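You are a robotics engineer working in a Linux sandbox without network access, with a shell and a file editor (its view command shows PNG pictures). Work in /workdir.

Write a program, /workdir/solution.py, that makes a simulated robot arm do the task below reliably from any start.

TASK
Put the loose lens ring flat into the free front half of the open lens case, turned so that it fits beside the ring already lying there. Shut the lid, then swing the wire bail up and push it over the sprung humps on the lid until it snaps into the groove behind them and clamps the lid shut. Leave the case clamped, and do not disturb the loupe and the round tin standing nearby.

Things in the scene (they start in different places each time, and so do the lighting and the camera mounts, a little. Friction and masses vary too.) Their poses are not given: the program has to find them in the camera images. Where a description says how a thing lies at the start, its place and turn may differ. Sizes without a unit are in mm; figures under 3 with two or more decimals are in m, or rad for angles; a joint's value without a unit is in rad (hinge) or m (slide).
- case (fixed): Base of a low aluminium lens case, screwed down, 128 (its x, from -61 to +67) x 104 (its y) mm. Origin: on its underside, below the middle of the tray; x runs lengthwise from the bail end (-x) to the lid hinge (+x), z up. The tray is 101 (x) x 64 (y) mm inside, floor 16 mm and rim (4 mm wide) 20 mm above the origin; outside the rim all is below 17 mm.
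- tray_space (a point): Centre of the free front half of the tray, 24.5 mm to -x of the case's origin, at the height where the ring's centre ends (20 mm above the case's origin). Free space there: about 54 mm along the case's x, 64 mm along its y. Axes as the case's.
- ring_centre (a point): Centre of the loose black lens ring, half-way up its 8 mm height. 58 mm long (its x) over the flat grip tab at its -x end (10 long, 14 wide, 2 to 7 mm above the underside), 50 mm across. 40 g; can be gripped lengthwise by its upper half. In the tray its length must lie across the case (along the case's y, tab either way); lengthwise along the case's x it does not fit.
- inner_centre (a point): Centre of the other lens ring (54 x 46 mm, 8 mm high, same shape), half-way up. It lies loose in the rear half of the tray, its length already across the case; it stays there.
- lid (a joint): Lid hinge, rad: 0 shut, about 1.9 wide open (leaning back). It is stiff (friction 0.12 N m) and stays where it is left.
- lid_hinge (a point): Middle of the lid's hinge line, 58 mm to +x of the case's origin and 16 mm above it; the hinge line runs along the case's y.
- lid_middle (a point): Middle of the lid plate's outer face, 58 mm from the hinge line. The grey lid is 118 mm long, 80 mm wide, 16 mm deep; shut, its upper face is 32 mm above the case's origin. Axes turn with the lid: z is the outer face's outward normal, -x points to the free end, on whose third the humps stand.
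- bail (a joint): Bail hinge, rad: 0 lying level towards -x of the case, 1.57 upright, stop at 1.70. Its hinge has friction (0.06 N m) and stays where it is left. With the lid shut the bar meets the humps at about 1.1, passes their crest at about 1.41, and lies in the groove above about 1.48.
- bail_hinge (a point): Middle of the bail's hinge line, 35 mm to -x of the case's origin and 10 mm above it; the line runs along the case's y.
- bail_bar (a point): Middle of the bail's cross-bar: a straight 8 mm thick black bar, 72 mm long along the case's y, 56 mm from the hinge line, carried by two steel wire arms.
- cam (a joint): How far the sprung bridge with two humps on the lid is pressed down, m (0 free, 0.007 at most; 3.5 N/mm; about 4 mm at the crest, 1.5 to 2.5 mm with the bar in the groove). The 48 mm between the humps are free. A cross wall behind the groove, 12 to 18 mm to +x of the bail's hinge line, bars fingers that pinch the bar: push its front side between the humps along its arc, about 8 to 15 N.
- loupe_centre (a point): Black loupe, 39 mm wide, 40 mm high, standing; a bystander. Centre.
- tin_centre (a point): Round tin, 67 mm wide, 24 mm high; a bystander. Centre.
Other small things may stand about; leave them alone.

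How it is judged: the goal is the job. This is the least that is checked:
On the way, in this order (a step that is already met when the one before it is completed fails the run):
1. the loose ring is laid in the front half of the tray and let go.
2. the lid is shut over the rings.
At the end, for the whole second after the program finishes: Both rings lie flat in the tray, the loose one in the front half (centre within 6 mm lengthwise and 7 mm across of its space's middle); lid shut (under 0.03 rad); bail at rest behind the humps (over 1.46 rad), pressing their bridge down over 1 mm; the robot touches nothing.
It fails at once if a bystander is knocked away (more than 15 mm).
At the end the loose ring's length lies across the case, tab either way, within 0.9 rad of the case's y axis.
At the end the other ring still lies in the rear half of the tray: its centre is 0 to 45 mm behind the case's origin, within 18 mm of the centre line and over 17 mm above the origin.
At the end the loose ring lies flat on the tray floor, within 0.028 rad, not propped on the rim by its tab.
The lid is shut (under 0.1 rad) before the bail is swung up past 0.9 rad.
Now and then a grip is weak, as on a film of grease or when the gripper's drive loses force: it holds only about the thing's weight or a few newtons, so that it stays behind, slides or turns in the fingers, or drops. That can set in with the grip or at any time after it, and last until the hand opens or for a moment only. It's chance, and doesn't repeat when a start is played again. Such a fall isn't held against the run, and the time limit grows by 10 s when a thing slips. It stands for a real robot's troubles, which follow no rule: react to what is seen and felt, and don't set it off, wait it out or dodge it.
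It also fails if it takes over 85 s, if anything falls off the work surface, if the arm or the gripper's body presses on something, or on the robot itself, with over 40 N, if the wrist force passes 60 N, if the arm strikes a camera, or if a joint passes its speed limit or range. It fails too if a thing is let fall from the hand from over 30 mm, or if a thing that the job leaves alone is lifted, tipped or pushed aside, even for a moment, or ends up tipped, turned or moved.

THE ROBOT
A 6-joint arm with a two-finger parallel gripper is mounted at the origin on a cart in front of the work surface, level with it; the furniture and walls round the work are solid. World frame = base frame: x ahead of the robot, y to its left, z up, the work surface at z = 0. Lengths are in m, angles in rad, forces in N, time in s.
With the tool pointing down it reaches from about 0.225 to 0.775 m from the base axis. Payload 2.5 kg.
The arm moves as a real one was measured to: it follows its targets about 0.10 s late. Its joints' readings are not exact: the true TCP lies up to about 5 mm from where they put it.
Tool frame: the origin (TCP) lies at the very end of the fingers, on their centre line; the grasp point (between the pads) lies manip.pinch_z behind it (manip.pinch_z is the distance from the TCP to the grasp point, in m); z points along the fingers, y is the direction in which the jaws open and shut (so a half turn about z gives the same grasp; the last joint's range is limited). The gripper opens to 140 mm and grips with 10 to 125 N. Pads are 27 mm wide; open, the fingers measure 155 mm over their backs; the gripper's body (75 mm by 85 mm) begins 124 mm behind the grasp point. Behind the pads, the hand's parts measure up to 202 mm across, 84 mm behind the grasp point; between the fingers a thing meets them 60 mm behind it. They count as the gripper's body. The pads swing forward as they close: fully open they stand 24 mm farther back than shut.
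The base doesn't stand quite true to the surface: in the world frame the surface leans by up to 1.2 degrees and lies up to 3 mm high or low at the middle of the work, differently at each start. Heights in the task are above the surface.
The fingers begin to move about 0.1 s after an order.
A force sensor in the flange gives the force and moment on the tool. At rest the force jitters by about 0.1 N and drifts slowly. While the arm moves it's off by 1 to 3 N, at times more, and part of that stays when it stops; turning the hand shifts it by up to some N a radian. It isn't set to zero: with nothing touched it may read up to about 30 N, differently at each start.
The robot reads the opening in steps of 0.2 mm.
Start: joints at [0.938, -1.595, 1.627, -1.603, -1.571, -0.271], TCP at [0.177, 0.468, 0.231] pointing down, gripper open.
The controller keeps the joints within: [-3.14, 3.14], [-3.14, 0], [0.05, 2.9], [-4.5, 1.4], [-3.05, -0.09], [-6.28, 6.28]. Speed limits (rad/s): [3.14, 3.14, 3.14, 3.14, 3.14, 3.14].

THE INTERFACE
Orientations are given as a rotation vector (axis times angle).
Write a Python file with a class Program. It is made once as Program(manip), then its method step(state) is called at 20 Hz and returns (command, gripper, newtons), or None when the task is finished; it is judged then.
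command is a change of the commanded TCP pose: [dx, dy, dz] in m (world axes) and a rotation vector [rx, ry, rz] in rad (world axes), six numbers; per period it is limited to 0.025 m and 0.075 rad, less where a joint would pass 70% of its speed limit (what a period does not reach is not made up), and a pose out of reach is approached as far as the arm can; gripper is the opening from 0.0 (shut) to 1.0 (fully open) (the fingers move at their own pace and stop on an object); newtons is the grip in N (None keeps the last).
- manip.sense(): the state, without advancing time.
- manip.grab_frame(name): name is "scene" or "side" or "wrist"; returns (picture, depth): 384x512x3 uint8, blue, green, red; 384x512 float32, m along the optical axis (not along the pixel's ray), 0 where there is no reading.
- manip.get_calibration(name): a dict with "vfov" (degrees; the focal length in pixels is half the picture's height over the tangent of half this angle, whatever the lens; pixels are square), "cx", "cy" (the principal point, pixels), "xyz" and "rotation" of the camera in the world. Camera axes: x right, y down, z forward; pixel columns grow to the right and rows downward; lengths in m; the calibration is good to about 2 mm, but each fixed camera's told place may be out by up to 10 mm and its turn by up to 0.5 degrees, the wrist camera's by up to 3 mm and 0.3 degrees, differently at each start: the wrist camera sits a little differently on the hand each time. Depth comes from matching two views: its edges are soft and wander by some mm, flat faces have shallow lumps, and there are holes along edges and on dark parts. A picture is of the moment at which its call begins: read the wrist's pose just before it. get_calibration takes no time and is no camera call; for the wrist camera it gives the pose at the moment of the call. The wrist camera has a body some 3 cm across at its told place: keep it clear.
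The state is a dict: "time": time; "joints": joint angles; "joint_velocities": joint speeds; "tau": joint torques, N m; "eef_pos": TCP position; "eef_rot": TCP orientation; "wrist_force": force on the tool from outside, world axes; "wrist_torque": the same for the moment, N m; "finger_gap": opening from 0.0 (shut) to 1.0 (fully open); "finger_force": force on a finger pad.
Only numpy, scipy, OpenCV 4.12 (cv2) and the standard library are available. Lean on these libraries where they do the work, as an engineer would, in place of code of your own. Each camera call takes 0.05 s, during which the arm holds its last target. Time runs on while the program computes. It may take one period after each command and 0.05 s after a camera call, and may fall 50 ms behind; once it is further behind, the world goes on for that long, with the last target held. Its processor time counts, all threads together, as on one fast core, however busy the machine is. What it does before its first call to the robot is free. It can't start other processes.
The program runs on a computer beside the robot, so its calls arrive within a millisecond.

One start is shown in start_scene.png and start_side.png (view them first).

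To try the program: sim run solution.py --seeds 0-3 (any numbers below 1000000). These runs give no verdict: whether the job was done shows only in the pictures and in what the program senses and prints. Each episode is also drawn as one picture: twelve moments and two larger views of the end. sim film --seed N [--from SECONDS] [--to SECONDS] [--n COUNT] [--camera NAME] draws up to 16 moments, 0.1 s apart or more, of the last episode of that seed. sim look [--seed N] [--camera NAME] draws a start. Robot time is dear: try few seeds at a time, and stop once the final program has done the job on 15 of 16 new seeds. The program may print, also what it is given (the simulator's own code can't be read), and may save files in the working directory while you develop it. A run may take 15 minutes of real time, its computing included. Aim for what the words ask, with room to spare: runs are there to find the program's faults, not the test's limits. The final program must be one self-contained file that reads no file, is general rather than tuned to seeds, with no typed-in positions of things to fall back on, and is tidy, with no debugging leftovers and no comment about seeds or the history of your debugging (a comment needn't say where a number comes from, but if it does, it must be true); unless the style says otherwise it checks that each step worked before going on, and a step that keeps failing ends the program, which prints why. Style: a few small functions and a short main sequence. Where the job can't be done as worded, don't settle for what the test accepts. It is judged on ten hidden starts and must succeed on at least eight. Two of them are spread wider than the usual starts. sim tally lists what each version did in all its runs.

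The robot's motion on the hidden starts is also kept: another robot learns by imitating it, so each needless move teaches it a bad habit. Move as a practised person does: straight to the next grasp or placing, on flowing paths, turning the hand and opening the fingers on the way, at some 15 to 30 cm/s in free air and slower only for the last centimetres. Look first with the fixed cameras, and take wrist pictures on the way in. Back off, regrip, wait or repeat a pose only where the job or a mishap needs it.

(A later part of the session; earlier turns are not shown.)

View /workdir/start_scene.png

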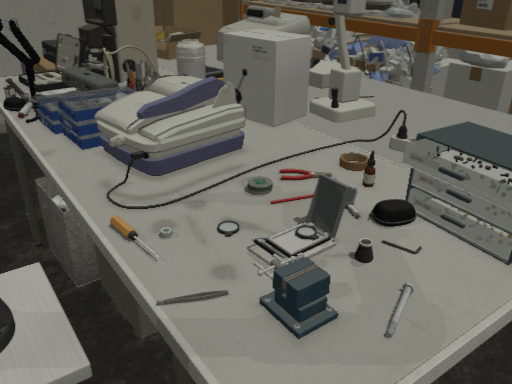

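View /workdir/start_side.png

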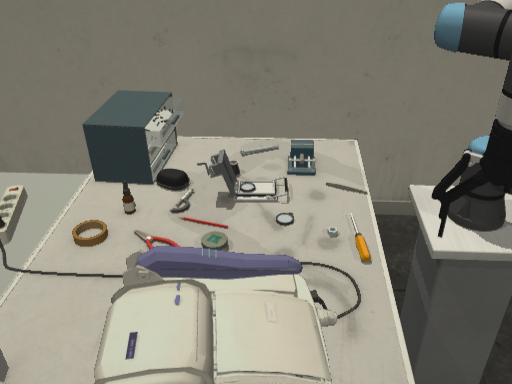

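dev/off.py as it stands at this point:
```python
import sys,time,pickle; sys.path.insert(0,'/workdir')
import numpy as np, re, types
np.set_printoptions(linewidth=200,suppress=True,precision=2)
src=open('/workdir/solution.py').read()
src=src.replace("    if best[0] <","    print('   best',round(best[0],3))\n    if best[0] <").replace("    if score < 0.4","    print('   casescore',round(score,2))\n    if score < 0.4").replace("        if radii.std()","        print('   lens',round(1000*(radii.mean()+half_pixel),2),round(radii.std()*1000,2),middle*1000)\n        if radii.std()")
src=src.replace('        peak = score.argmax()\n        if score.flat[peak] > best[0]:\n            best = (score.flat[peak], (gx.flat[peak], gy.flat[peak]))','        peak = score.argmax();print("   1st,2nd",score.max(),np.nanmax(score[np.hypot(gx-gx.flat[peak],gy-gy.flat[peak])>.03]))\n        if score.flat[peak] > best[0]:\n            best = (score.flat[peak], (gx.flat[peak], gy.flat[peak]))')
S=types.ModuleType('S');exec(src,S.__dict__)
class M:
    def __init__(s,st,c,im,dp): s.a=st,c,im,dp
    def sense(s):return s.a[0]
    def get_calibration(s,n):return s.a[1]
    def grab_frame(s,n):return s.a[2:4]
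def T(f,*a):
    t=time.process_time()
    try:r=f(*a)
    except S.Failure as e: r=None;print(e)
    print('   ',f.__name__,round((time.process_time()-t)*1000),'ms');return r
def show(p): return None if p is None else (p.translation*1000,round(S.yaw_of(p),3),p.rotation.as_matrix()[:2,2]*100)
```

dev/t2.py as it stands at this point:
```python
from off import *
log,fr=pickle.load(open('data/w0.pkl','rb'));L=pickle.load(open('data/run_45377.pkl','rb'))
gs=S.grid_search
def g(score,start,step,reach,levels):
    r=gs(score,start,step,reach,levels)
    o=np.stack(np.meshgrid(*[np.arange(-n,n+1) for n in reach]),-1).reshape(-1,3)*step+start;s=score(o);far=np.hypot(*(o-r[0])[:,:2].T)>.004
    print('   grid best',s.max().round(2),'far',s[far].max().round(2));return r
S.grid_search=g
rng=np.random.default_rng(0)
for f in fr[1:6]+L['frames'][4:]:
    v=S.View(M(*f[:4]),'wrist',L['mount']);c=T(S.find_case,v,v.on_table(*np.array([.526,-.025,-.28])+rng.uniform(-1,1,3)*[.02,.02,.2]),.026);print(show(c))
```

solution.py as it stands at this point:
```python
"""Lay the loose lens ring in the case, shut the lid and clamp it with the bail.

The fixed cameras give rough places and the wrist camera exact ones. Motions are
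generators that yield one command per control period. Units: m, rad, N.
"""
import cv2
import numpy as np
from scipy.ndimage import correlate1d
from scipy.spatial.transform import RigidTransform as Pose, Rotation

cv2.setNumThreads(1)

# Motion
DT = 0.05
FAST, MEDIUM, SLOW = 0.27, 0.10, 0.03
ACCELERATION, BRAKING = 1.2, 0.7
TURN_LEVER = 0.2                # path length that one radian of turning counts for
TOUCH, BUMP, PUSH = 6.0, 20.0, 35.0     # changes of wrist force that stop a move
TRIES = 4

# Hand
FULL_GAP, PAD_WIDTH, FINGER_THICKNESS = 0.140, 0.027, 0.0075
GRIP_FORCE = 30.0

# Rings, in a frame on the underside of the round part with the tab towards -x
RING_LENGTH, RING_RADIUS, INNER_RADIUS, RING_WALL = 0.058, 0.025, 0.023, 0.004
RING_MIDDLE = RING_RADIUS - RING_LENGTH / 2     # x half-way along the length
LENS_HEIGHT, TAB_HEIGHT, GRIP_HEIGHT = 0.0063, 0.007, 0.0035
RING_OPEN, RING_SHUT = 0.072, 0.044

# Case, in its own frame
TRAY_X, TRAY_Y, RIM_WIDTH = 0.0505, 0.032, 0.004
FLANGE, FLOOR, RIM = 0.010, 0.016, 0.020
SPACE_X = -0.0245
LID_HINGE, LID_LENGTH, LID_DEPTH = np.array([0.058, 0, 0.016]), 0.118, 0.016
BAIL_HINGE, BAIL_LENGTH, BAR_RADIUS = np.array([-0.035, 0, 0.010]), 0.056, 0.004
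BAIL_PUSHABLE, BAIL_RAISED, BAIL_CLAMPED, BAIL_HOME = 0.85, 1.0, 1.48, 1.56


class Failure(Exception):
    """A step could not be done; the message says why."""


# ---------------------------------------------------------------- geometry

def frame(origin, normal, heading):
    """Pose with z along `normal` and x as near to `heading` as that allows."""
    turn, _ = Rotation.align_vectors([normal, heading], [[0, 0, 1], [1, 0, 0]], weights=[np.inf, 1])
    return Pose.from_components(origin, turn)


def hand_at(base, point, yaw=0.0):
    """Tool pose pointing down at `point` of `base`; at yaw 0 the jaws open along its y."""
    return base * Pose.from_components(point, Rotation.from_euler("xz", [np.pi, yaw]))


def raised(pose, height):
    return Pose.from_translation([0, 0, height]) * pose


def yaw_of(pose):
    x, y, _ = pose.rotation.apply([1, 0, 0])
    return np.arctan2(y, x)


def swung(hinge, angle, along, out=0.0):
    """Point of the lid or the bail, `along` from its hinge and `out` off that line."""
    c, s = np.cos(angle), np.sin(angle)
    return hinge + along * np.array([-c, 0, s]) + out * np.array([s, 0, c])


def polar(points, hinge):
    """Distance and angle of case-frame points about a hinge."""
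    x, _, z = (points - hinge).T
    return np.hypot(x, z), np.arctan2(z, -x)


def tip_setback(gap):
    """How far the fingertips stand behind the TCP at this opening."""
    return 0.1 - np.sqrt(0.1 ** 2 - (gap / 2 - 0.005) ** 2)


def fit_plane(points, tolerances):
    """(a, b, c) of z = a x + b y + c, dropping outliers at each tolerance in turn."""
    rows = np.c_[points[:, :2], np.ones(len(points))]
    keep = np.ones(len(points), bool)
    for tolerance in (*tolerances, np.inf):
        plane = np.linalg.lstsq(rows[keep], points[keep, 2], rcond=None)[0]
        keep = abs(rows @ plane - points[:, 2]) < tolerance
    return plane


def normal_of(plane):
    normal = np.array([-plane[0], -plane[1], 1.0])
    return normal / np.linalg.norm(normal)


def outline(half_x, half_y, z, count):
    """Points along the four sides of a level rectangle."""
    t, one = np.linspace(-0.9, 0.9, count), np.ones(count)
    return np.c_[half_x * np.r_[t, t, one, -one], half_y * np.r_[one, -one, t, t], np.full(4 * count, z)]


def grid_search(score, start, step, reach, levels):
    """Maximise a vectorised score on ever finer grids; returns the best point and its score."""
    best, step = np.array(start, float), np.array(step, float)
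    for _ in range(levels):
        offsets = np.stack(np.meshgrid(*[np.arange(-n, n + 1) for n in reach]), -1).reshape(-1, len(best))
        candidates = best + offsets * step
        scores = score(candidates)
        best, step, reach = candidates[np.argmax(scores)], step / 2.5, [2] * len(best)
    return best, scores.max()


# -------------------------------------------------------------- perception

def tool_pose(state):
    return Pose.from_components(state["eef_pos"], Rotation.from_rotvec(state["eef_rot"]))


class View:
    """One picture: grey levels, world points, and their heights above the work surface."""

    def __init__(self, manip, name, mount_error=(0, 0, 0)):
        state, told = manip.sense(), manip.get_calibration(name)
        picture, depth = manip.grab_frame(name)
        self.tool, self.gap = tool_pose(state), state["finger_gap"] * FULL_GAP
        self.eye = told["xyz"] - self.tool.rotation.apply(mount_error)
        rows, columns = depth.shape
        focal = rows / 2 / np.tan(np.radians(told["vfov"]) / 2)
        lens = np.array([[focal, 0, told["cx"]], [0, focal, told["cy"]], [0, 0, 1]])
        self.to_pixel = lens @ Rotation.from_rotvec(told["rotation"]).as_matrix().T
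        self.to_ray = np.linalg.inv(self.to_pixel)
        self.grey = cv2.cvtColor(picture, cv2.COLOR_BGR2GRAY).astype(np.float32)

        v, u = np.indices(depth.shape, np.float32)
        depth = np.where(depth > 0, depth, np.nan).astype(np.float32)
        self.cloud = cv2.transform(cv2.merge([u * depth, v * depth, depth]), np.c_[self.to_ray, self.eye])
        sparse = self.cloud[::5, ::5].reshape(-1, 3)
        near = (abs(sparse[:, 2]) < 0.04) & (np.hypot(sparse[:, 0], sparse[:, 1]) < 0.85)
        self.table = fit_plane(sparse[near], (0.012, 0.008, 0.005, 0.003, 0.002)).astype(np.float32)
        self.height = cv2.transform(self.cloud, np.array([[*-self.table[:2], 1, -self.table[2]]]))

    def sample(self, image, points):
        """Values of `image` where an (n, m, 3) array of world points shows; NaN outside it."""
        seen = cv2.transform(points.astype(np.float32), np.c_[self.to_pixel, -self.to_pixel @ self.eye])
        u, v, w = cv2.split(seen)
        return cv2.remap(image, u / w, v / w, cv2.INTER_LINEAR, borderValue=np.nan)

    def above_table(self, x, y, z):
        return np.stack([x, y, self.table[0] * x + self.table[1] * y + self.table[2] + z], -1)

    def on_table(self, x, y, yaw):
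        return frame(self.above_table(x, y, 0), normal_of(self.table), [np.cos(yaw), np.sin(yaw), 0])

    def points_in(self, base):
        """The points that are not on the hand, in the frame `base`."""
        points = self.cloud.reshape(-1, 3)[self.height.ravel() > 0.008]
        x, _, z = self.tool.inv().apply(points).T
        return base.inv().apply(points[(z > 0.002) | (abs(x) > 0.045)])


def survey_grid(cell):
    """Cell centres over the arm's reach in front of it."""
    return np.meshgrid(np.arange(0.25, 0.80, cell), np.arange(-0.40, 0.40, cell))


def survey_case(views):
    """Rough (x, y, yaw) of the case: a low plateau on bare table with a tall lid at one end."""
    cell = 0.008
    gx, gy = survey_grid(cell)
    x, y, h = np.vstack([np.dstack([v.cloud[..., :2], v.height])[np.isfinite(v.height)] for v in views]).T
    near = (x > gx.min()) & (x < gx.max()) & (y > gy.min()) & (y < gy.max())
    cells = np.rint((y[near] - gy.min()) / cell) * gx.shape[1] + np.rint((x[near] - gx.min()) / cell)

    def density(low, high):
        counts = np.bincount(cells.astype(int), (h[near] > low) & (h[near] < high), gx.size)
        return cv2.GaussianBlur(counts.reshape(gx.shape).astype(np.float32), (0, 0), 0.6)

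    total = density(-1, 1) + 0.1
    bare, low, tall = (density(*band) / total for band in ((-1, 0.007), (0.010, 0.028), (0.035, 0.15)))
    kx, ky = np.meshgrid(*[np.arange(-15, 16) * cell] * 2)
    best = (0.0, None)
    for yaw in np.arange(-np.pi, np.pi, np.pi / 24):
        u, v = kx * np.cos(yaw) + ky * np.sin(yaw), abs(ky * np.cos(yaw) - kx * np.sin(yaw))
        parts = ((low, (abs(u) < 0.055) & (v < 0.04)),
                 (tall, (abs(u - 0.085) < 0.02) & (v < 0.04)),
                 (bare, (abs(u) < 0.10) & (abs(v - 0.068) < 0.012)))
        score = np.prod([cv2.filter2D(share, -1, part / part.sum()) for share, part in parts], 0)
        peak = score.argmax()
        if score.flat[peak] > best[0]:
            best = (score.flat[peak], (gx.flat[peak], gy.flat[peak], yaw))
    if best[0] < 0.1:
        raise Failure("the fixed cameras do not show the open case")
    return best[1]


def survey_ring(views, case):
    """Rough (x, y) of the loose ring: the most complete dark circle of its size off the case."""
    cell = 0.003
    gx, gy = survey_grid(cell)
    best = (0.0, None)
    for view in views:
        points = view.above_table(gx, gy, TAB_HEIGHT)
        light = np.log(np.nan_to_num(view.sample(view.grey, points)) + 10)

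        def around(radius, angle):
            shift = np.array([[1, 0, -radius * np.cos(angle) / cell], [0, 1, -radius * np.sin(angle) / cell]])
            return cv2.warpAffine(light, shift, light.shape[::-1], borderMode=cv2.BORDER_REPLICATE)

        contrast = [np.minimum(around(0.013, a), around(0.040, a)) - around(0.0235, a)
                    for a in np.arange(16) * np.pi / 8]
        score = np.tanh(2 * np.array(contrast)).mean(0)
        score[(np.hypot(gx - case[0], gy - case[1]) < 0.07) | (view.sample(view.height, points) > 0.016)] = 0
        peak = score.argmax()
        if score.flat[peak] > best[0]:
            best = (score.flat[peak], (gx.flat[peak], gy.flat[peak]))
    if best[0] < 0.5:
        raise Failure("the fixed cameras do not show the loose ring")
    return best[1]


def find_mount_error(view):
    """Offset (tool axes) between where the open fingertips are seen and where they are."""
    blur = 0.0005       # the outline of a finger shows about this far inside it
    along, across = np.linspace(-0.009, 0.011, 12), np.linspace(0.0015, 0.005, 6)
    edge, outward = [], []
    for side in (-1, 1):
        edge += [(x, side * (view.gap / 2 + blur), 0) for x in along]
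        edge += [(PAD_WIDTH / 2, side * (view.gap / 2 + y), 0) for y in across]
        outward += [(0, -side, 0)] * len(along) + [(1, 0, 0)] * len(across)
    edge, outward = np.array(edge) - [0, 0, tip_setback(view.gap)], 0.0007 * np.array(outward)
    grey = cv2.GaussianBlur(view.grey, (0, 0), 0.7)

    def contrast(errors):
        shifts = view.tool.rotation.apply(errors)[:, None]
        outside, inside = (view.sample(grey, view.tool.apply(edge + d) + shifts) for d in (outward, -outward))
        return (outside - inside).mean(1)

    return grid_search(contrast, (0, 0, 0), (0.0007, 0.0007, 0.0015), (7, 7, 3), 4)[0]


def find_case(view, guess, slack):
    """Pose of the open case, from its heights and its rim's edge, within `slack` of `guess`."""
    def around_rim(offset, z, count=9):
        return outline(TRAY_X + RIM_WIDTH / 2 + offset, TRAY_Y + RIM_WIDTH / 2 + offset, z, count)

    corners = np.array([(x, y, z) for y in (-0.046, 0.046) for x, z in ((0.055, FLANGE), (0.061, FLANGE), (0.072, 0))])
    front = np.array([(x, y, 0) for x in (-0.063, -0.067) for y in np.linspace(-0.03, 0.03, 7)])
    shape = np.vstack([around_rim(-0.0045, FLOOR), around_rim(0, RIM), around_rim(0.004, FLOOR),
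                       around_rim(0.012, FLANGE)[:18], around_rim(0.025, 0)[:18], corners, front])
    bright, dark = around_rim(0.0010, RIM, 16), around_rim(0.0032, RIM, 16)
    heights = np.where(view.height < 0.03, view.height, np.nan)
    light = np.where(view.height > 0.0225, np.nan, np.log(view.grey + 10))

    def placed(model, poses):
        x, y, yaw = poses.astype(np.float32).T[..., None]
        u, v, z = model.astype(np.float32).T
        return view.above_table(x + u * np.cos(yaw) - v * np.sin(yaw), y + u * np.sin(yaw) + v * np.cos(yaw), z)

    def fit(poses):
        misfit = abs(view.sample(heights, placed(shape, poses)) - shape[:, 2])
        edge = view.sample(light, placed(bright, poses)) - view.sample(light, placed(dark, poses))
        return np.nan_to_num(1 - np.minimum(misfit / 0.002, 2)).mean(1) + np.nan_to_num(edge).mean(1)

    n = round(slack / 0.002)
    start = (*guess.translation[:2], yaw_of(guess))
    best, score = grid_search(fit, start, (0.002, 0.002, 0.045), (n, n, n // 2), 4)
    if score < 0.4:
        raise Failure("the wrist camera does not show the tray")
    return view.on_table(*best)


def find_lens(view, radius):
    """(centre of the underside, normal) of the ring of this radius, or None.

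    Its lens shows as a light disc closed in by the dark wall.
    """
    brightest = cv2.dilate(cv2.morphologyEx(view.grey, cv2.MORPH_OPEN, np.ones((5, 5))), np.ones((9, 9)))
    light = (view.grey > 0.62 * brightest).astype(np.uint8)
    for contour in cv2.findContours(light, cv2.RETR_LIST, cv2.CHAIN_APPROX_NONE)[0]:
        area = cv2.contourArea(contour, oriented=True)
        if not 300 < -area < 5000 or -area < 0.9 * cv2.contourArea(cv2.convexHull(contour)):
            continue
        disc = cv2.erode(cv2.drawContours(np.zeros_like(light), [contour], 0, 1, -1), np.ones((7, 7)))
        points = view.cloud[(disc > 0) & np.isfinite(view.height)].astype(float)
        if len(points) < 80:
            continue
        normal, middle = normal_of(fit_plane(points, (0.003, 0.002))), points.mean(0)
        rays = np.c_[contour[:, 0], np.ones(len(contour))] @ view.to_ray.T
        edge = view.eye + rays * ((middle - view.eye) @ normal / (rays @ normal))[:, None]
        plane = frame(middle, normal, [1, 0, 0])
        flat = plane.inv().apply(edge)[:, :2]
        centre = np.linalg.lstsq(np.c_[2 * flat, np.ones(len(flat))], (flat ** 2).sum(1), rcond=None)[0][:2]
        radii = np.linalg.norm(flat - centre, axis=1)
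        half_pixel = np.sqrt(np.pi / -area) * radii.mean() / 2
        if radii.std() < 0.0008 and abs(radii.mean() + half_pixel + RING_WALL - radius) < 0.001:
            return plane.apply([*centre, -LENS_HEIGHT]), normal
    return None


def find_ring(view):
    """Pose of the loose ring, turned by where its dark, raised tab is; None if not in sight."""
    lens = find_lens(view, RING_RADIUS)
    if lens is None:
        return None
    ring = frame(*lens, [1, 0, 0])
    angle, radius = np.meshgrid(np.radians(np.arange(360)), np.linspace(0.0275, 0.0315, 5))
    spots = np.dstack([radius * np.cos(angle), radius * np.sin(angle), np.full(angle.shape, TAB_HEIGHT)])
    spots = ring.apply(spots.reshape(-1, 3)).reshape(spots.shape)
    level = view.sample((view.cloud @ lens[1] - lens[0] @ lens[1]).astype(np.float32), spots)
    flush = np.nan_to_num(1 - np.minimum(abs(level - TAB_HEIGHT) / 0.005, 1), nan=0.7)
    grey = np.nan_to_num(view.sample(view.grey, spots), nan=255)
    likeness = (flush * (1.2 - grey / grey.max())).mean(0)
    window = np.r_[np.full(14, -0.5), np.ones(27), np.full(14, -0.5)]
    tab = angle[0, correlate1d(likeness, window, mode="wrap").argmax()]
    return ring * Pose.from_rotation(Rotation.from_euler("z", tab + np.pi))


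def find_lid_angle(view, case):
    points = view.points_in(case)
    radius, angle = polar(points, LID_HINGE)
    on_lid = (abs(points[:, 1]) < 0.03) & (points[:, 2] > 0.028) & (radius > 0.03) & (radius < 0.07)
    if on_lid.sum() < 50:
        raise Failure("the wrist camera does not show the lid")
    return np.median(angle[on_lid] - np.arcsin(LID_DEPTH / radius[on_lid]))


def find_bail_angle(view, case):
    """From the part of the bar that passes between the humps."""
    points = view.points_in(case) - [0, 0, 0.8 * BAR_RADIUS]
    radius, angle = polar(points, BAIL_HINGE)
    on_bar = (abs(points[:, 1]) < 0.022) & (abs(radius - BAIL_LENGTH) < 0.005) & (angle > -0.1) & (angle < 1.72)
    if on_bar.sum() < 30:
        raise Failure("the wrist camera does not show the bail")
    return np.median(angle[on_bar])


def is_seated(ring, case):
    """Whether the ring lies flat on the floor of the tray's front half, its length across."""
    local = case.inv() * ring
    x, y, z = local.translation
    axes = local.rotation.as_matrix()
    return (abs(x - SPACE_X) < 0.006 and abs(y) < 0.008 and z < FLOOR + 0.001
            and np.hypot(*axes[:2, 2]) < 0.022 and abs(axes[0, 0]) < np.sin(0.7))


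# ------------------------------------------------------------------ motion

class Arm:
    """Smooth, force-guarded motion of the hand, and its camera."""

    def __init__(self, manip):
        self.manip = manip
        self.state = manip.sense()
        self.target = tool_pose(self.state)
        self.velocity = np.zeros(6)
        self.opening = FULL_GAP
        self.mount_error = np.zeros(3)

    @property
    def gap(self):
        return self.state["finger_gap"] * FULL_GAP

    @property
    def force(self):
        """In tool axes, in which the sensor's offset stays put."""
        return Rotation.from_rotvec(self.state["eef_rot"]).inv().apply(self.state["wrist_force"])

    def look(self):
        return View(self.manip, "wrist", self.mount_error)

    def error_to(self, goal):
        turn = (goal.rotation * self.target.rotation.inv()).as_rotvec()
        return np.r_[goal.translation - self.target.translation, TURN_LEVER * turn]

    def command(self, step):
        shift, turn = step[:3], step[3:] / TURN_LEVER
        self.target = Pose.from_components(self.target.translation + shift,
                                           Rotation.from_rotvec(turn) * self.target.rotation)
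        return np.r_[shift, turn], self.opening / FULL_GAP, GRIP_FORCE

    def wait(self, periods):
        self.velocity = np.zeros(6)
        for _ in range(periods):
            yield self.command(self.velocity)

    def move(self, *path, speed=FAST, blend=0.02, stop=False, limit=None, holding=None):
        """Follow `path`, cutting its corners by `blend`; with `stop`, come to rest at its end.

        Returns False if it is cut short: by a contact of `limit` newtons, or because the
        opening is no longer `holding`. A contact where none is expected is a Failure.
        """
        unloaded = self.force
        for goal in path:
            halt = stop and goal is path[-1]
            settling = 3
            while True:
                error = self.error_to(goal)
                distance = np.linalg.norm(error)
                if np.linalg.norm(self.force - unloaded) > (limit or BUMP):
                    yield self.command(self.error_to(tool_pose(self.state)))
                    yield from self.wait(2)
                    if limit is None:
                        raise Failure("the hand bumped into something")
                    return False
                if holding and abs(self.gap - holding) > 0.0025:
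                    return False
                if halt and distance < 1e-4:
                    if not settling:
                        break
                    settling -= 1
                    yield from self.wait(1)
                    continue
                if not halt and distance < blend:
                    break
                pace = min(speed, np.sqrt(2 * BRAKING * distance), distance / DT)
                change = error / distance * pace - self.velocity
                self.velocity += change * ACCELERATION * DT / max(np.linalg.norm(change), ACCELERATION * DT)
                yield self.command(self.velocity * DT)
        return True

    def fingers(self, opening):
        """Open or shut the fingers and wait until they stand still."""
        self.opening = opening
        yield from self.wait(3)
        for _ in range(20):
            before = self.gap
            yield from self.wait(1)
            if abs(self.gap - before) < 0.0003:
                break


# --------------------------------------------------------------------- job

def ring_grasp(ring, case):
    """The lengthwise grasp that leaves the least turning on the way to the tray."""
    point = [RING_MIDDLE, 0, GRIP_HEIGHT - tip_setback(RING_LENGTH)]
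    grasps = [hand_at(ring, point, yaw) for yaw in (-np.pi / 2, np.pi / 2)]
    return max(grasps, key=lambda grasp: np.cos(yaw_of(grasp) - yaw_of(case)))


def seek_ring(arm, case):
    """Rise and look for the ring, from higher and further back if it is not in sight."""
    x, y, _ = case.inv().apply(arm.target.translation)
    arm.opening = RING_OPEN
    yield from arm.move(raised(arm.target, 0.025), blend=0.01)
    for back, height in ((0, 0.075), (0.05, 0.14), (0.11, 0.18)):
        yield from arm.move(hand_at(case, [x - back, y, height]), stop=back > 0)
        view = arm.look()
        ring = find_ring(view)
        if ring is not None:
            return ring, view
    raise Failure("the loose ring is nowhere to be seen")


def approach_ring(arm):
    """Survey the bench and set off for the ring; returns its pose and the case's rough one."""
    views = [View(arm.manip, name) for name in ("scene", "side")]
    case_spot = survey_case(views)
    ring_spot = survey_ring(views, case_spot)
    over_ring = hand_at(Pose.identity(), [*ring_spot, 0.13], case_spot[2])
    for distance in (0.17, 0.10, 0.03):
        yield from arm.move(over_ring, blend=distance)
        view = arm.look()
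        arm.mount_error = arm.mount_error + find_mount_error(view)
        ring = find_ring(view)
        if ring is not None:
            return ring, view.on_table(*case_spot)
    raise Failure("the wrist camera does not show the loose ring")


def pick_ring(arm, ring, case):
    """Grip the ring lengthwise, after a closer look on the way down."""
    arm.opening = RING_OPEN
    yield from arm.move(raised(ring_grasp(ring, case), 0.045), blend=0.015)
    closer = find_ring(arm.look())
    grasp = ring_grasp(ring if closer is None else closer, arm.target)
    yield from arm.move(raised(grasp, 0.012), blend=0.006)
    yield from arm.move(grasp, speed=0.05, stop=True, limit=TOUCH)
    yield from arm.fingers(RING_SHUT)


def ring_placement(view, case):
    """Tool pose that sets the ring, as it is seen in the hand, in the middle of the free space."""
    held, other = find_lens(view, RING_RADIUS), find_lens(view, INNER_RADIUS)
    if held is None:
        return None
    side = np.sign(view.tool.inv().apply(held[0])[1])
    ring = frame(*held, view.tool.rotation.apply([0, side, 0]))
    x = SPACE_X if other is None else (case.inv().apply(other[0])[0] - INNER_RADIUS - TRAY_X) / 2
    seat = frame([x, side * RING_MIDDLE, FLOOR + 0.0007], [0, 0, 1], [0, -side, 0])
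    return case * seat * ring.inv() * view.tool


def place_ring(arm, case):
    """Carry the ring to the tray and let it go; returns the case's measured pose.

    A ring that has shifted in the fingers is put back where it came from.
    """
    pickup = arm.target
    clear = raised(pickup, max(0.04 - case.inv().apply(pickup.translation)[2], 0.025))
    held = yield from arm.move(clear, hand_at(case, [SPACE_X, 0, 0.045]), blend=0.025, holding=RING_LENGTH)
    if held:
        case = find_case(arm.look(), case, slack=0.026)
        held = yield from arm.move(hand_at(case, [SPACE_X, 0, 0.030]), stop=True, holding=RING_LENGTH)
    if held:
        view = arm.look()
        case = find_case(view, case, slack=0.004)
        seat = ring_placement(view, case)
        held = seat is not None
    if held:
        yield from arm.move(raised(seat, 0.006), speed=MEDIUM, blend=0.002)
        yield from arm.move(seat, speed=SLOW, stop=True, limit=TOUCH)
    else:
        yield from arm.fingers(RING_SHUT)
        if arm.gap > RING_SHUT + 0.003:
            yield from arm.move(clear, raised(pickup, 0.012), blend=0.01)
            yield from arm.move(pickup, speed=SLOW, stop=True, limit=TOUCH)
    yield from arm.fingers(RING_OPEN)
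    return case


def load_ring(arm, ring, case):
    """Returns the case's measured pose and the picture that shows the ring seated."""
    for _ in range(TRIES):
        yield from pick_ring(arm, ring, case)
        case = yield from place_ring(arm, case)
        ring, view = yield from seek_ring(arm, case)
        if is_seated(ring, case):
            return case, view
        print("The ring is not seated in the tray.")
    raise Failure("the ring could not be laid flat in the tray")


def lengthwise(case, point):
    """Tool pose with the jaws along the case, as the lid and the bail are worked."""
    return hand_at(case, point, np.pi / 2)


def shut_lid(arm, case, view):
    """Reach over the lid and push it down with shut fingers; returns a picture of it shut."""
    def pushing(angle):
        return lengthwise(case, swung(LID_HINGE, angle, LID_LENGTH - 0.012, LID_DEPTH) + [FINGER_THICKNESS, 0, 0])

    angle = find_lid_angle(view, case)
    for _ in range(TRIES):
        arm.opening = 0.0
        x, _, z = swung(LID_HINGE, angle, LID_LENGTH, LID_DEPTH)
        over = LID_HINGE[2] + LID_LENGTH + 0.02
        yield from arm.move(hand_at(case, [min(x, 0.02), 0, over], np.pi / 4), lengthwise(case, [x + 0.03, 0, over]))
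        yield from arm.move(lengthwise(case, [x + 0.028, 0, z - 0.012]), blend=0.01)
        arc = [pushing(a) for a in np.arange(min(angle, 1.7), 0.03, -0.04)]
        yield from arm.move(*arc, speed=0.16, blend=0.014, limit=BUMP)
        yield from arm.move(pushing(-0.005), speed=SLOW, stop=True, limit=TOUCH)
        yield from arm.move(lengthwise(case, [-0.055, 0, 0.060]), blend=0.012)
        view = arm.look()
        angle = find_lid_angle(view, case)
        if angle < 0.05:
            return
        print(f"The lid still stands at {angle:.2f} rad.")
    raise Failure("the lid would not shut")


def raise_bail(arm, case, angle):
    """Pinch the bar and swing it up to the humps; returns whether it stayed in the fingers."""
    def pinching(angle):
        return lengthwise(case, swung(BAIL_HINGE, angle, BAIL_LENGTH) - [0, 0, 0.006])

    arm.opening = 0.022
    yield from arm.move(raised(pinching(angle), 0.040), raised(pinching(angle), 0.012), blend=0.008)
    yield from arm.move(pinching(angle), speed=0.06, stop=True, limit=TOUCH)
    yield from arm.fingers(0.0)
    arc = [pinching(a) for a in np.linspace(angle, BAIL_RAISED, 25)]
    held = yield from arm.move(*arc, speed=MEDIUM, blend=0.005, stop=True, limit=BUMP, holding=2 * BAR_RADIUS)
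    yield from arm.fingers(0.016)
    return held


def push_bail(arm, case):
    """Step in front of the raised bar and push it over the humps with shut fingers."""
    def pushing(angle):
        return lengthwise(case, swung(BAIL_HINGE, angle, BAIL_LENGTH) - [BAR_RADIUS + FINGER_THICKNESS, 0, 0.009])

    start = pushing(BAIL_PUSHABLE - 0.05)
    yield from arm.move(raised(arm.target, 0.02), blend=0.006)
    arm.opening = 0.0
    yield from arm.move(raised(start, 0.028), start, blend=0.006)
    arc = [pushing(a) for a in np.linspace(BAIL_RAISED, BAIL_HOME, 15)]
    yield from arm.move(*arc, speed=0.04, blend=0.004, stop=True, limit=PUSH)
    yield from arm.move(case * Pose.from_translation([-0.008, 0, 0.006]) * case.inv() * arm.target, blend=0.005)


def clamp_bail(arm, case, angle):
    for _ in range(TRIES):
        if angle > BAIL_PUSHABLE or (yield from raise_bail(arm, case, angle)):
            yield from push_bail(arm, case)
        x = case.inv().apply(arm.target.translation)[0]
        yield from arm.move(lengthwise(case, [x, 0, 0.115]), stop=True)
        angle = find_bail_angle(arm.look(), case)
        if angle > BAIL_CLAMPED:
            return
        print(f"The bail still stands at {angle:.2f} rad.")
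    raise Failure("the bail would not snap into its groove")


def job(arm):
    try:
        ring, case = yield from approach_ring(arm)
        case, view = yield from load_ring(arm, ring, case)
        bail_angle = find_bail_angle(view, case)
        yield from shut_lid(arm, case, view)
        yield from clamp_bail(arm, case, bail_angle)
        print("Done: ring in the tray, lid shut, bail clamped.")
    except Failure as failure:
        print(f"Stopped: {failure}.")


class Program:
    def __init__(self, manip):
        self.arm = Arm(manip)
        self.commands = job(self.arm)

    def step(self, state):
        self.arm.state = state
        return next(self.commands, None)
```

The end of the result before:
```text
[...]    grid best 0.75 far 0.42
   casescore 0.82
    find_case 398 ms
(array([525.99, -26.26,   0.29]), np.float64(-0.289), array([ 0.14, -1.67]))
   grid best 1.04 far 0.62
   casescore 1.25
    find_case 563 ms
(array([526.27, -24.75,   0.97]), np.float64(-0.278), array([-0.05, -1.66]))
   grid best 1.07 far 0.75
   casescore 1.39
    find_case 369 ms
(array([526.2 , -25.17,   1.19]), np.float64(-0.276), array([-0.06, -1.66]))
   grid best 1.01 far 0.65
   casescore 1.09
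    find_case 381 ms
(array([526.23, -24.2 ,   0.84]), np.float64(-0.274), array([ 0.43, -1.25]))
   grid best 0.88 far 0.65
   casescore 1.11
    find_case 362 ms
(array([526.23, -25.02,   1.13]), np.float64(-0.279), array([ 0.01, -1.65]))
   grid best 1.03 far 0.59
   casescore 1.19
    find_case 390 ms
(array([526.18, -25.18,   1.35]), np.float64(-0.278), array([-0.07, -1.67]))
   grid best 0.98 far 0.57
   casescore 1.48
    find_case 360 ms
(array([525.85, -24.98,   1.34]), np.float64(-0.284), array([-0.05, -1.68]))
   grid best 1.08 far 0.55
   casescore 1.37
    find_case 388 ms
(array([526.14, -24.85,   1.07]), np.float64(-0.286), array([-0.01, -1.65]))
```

```bash
cd /workdir; python3 - <<'E'
s=open('solution.py').read()
a=s.index("    def fit(poses):");b=s.index("    if score < 0.4:")
s=s[:a]+'''    def shape_fit(poses):
        misfit = abs(view.sample(heights, placed(shape, poses)) - shape[:, 2].astype(np.float32))
        return cv2.patchNaNs(1 - np.minimum(misfit / 0.002, 2), 0).mean(1)

    def full_fit(poses):
        edge = view.sample(light, placed(bright, poses)) - view.sample(light, placed(dark, poses))
        return shape_fit(poses) + cv2.patchNaNs(edge, 0).mean(1)

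    # The long sides settle y and yaw at once; lengthwise the fit has false peaks, so it is searched again.
    rough, _ = grid_search(shape_fit, (0, 0, 0), (0.004, 0.003, 0.06), (6, 9, 5), 1)
    best, score = grid_search(full_fit, (0, *rough[1:]), (0.0015, 0.0012, 0.02), (18, 2, 2), 3)
'''+s[b:]
s=s.replace('''        x, y, yaw = poses.astype(np.float32).T[..., None]
        u, v, z = model.astype(np.float32).T
        return view.above_table(x + u * np.cos(yaw) - v * np.sin(yaw), y + u * np.sin(yaw) + v * np.cos(yaw), z)
''','''        x, y, yaw = poses.astype(np.float32).T[..., None]
        u, v, z = model.astype(np.float32).T
        cos, sin = np.cos(yaw), np.sin(yaw)
        return cv2.transform(np.dstack([x + u * cos - v * sin, y + u * sin + v * cos, z + 0 * x]), base.as_matrix()[:3])
''')
s=s.replace('''def find_case(view, guess, slack):
    """Pose of the open case, from its heights and its rim's edge, within `slack` of `guess`."""
''','''def find_case(view, guess):
    """Pose of the open case near `guess`, from its heights and the light edge of its rim."""
    base = view.on_table(*guess.translation[:2], yaw_of(guess))

''')
s=s.replace("    return view.on_table(*best)",'    return base * Pose.from_components([*best[:2], 0], Rotation.from_euler("z", best[2]))')
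s=s.replace(", slack=0.026","").replace(", slack=0.004","")
s=s.replace(", 0.003, 0.002)).astype(np.float32)",", 0.003, 0.002))")
# guards
s=s.replace('''        self.mount_error = np.zeros(3)

''','''        self.mount_error = np.zeros(3)
        self.free_force = self.force

''',1)
s=s.replace('''    def look(self):
''','''    def look(self):
        """A wrist picture. They are taken in free air, so this also renews the force sensor's zero."""
        self.free_force = self.force
''')
s=s.replace("        unloaded = self.force\n","        zeros = np.array([self.force, self.free_force])\n")
s=s.replace("if np.linalg.norm(self.force - unloaded) > (limit or BUMP):","if np.linalg.norm(self.force - zeros, axis=1).min() > (limit or BUMP):")
s=s.replace("abs(self.gap - holding) > 0.0025","abs(self.gap + PAD_GIVE - holding) > 0.0025")
s=s.replace("GRIP_FORCE = 30.0","GRIP_FORCE = 30.0\nPAD_GIVE = 0.0015               # a gripped thing reads this much thinner than it is")
open('solution.py','w').write(s)
E
cat > dev/t2.py <<'E'
from off import *
log,fr=pickle.load(open('data/w0.pkl','rb'));L=pickle.load(open('data/run_45377.pkl','rb'))
rng=np.random.default_rng(0);S.print=lambda *a:0
for f in fr[3:6]+L['frames'][4:]:
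    v=S.View(M(*f[:4]),'wrist',L['mount']);t=time.time();R=[]
    for k in range(20):
        c=S.find_case(v,v.on_table(*np.array([.526,-.025,-.28])+rng.uniform(-1,1,3)*[.018,.018,.25]));R.append([*c.translation[:2],S.yaw_of(c)])
    print(np.mean(R,0)*1000,np.ptp(R,axis=0)*1000,(time.time()-t)/20)
E
OMP_NUM_THREADS=1 python3 dev/t2.py
```

```text
[ 526.22  -24.43 -277.58] [0.25 0.18 5.11] 0.05911309719085693
[ 526.29  -24.63 -279.61] [0.23 0.23 6.18] 0.05896463394165039
[ 526.04  -24.06 -273.33] [0.21 0.24 4.12] 0.05555295944213867
[ 526.22  -24.85 -277.43] [0.16 0.3  6.2 ] 0.05561169385910034
[ 526.17  -24.85 -278.22] [0.2  0.26 5.84] 0.05985506772994995
[ 526.02  -24.77 -284.16] [0.27 0.17 5.57] 0.05923241376876831
[ 526.08  -24.55 -281.91] [0.26 0.27 9.19] 0.06438122987747193
```

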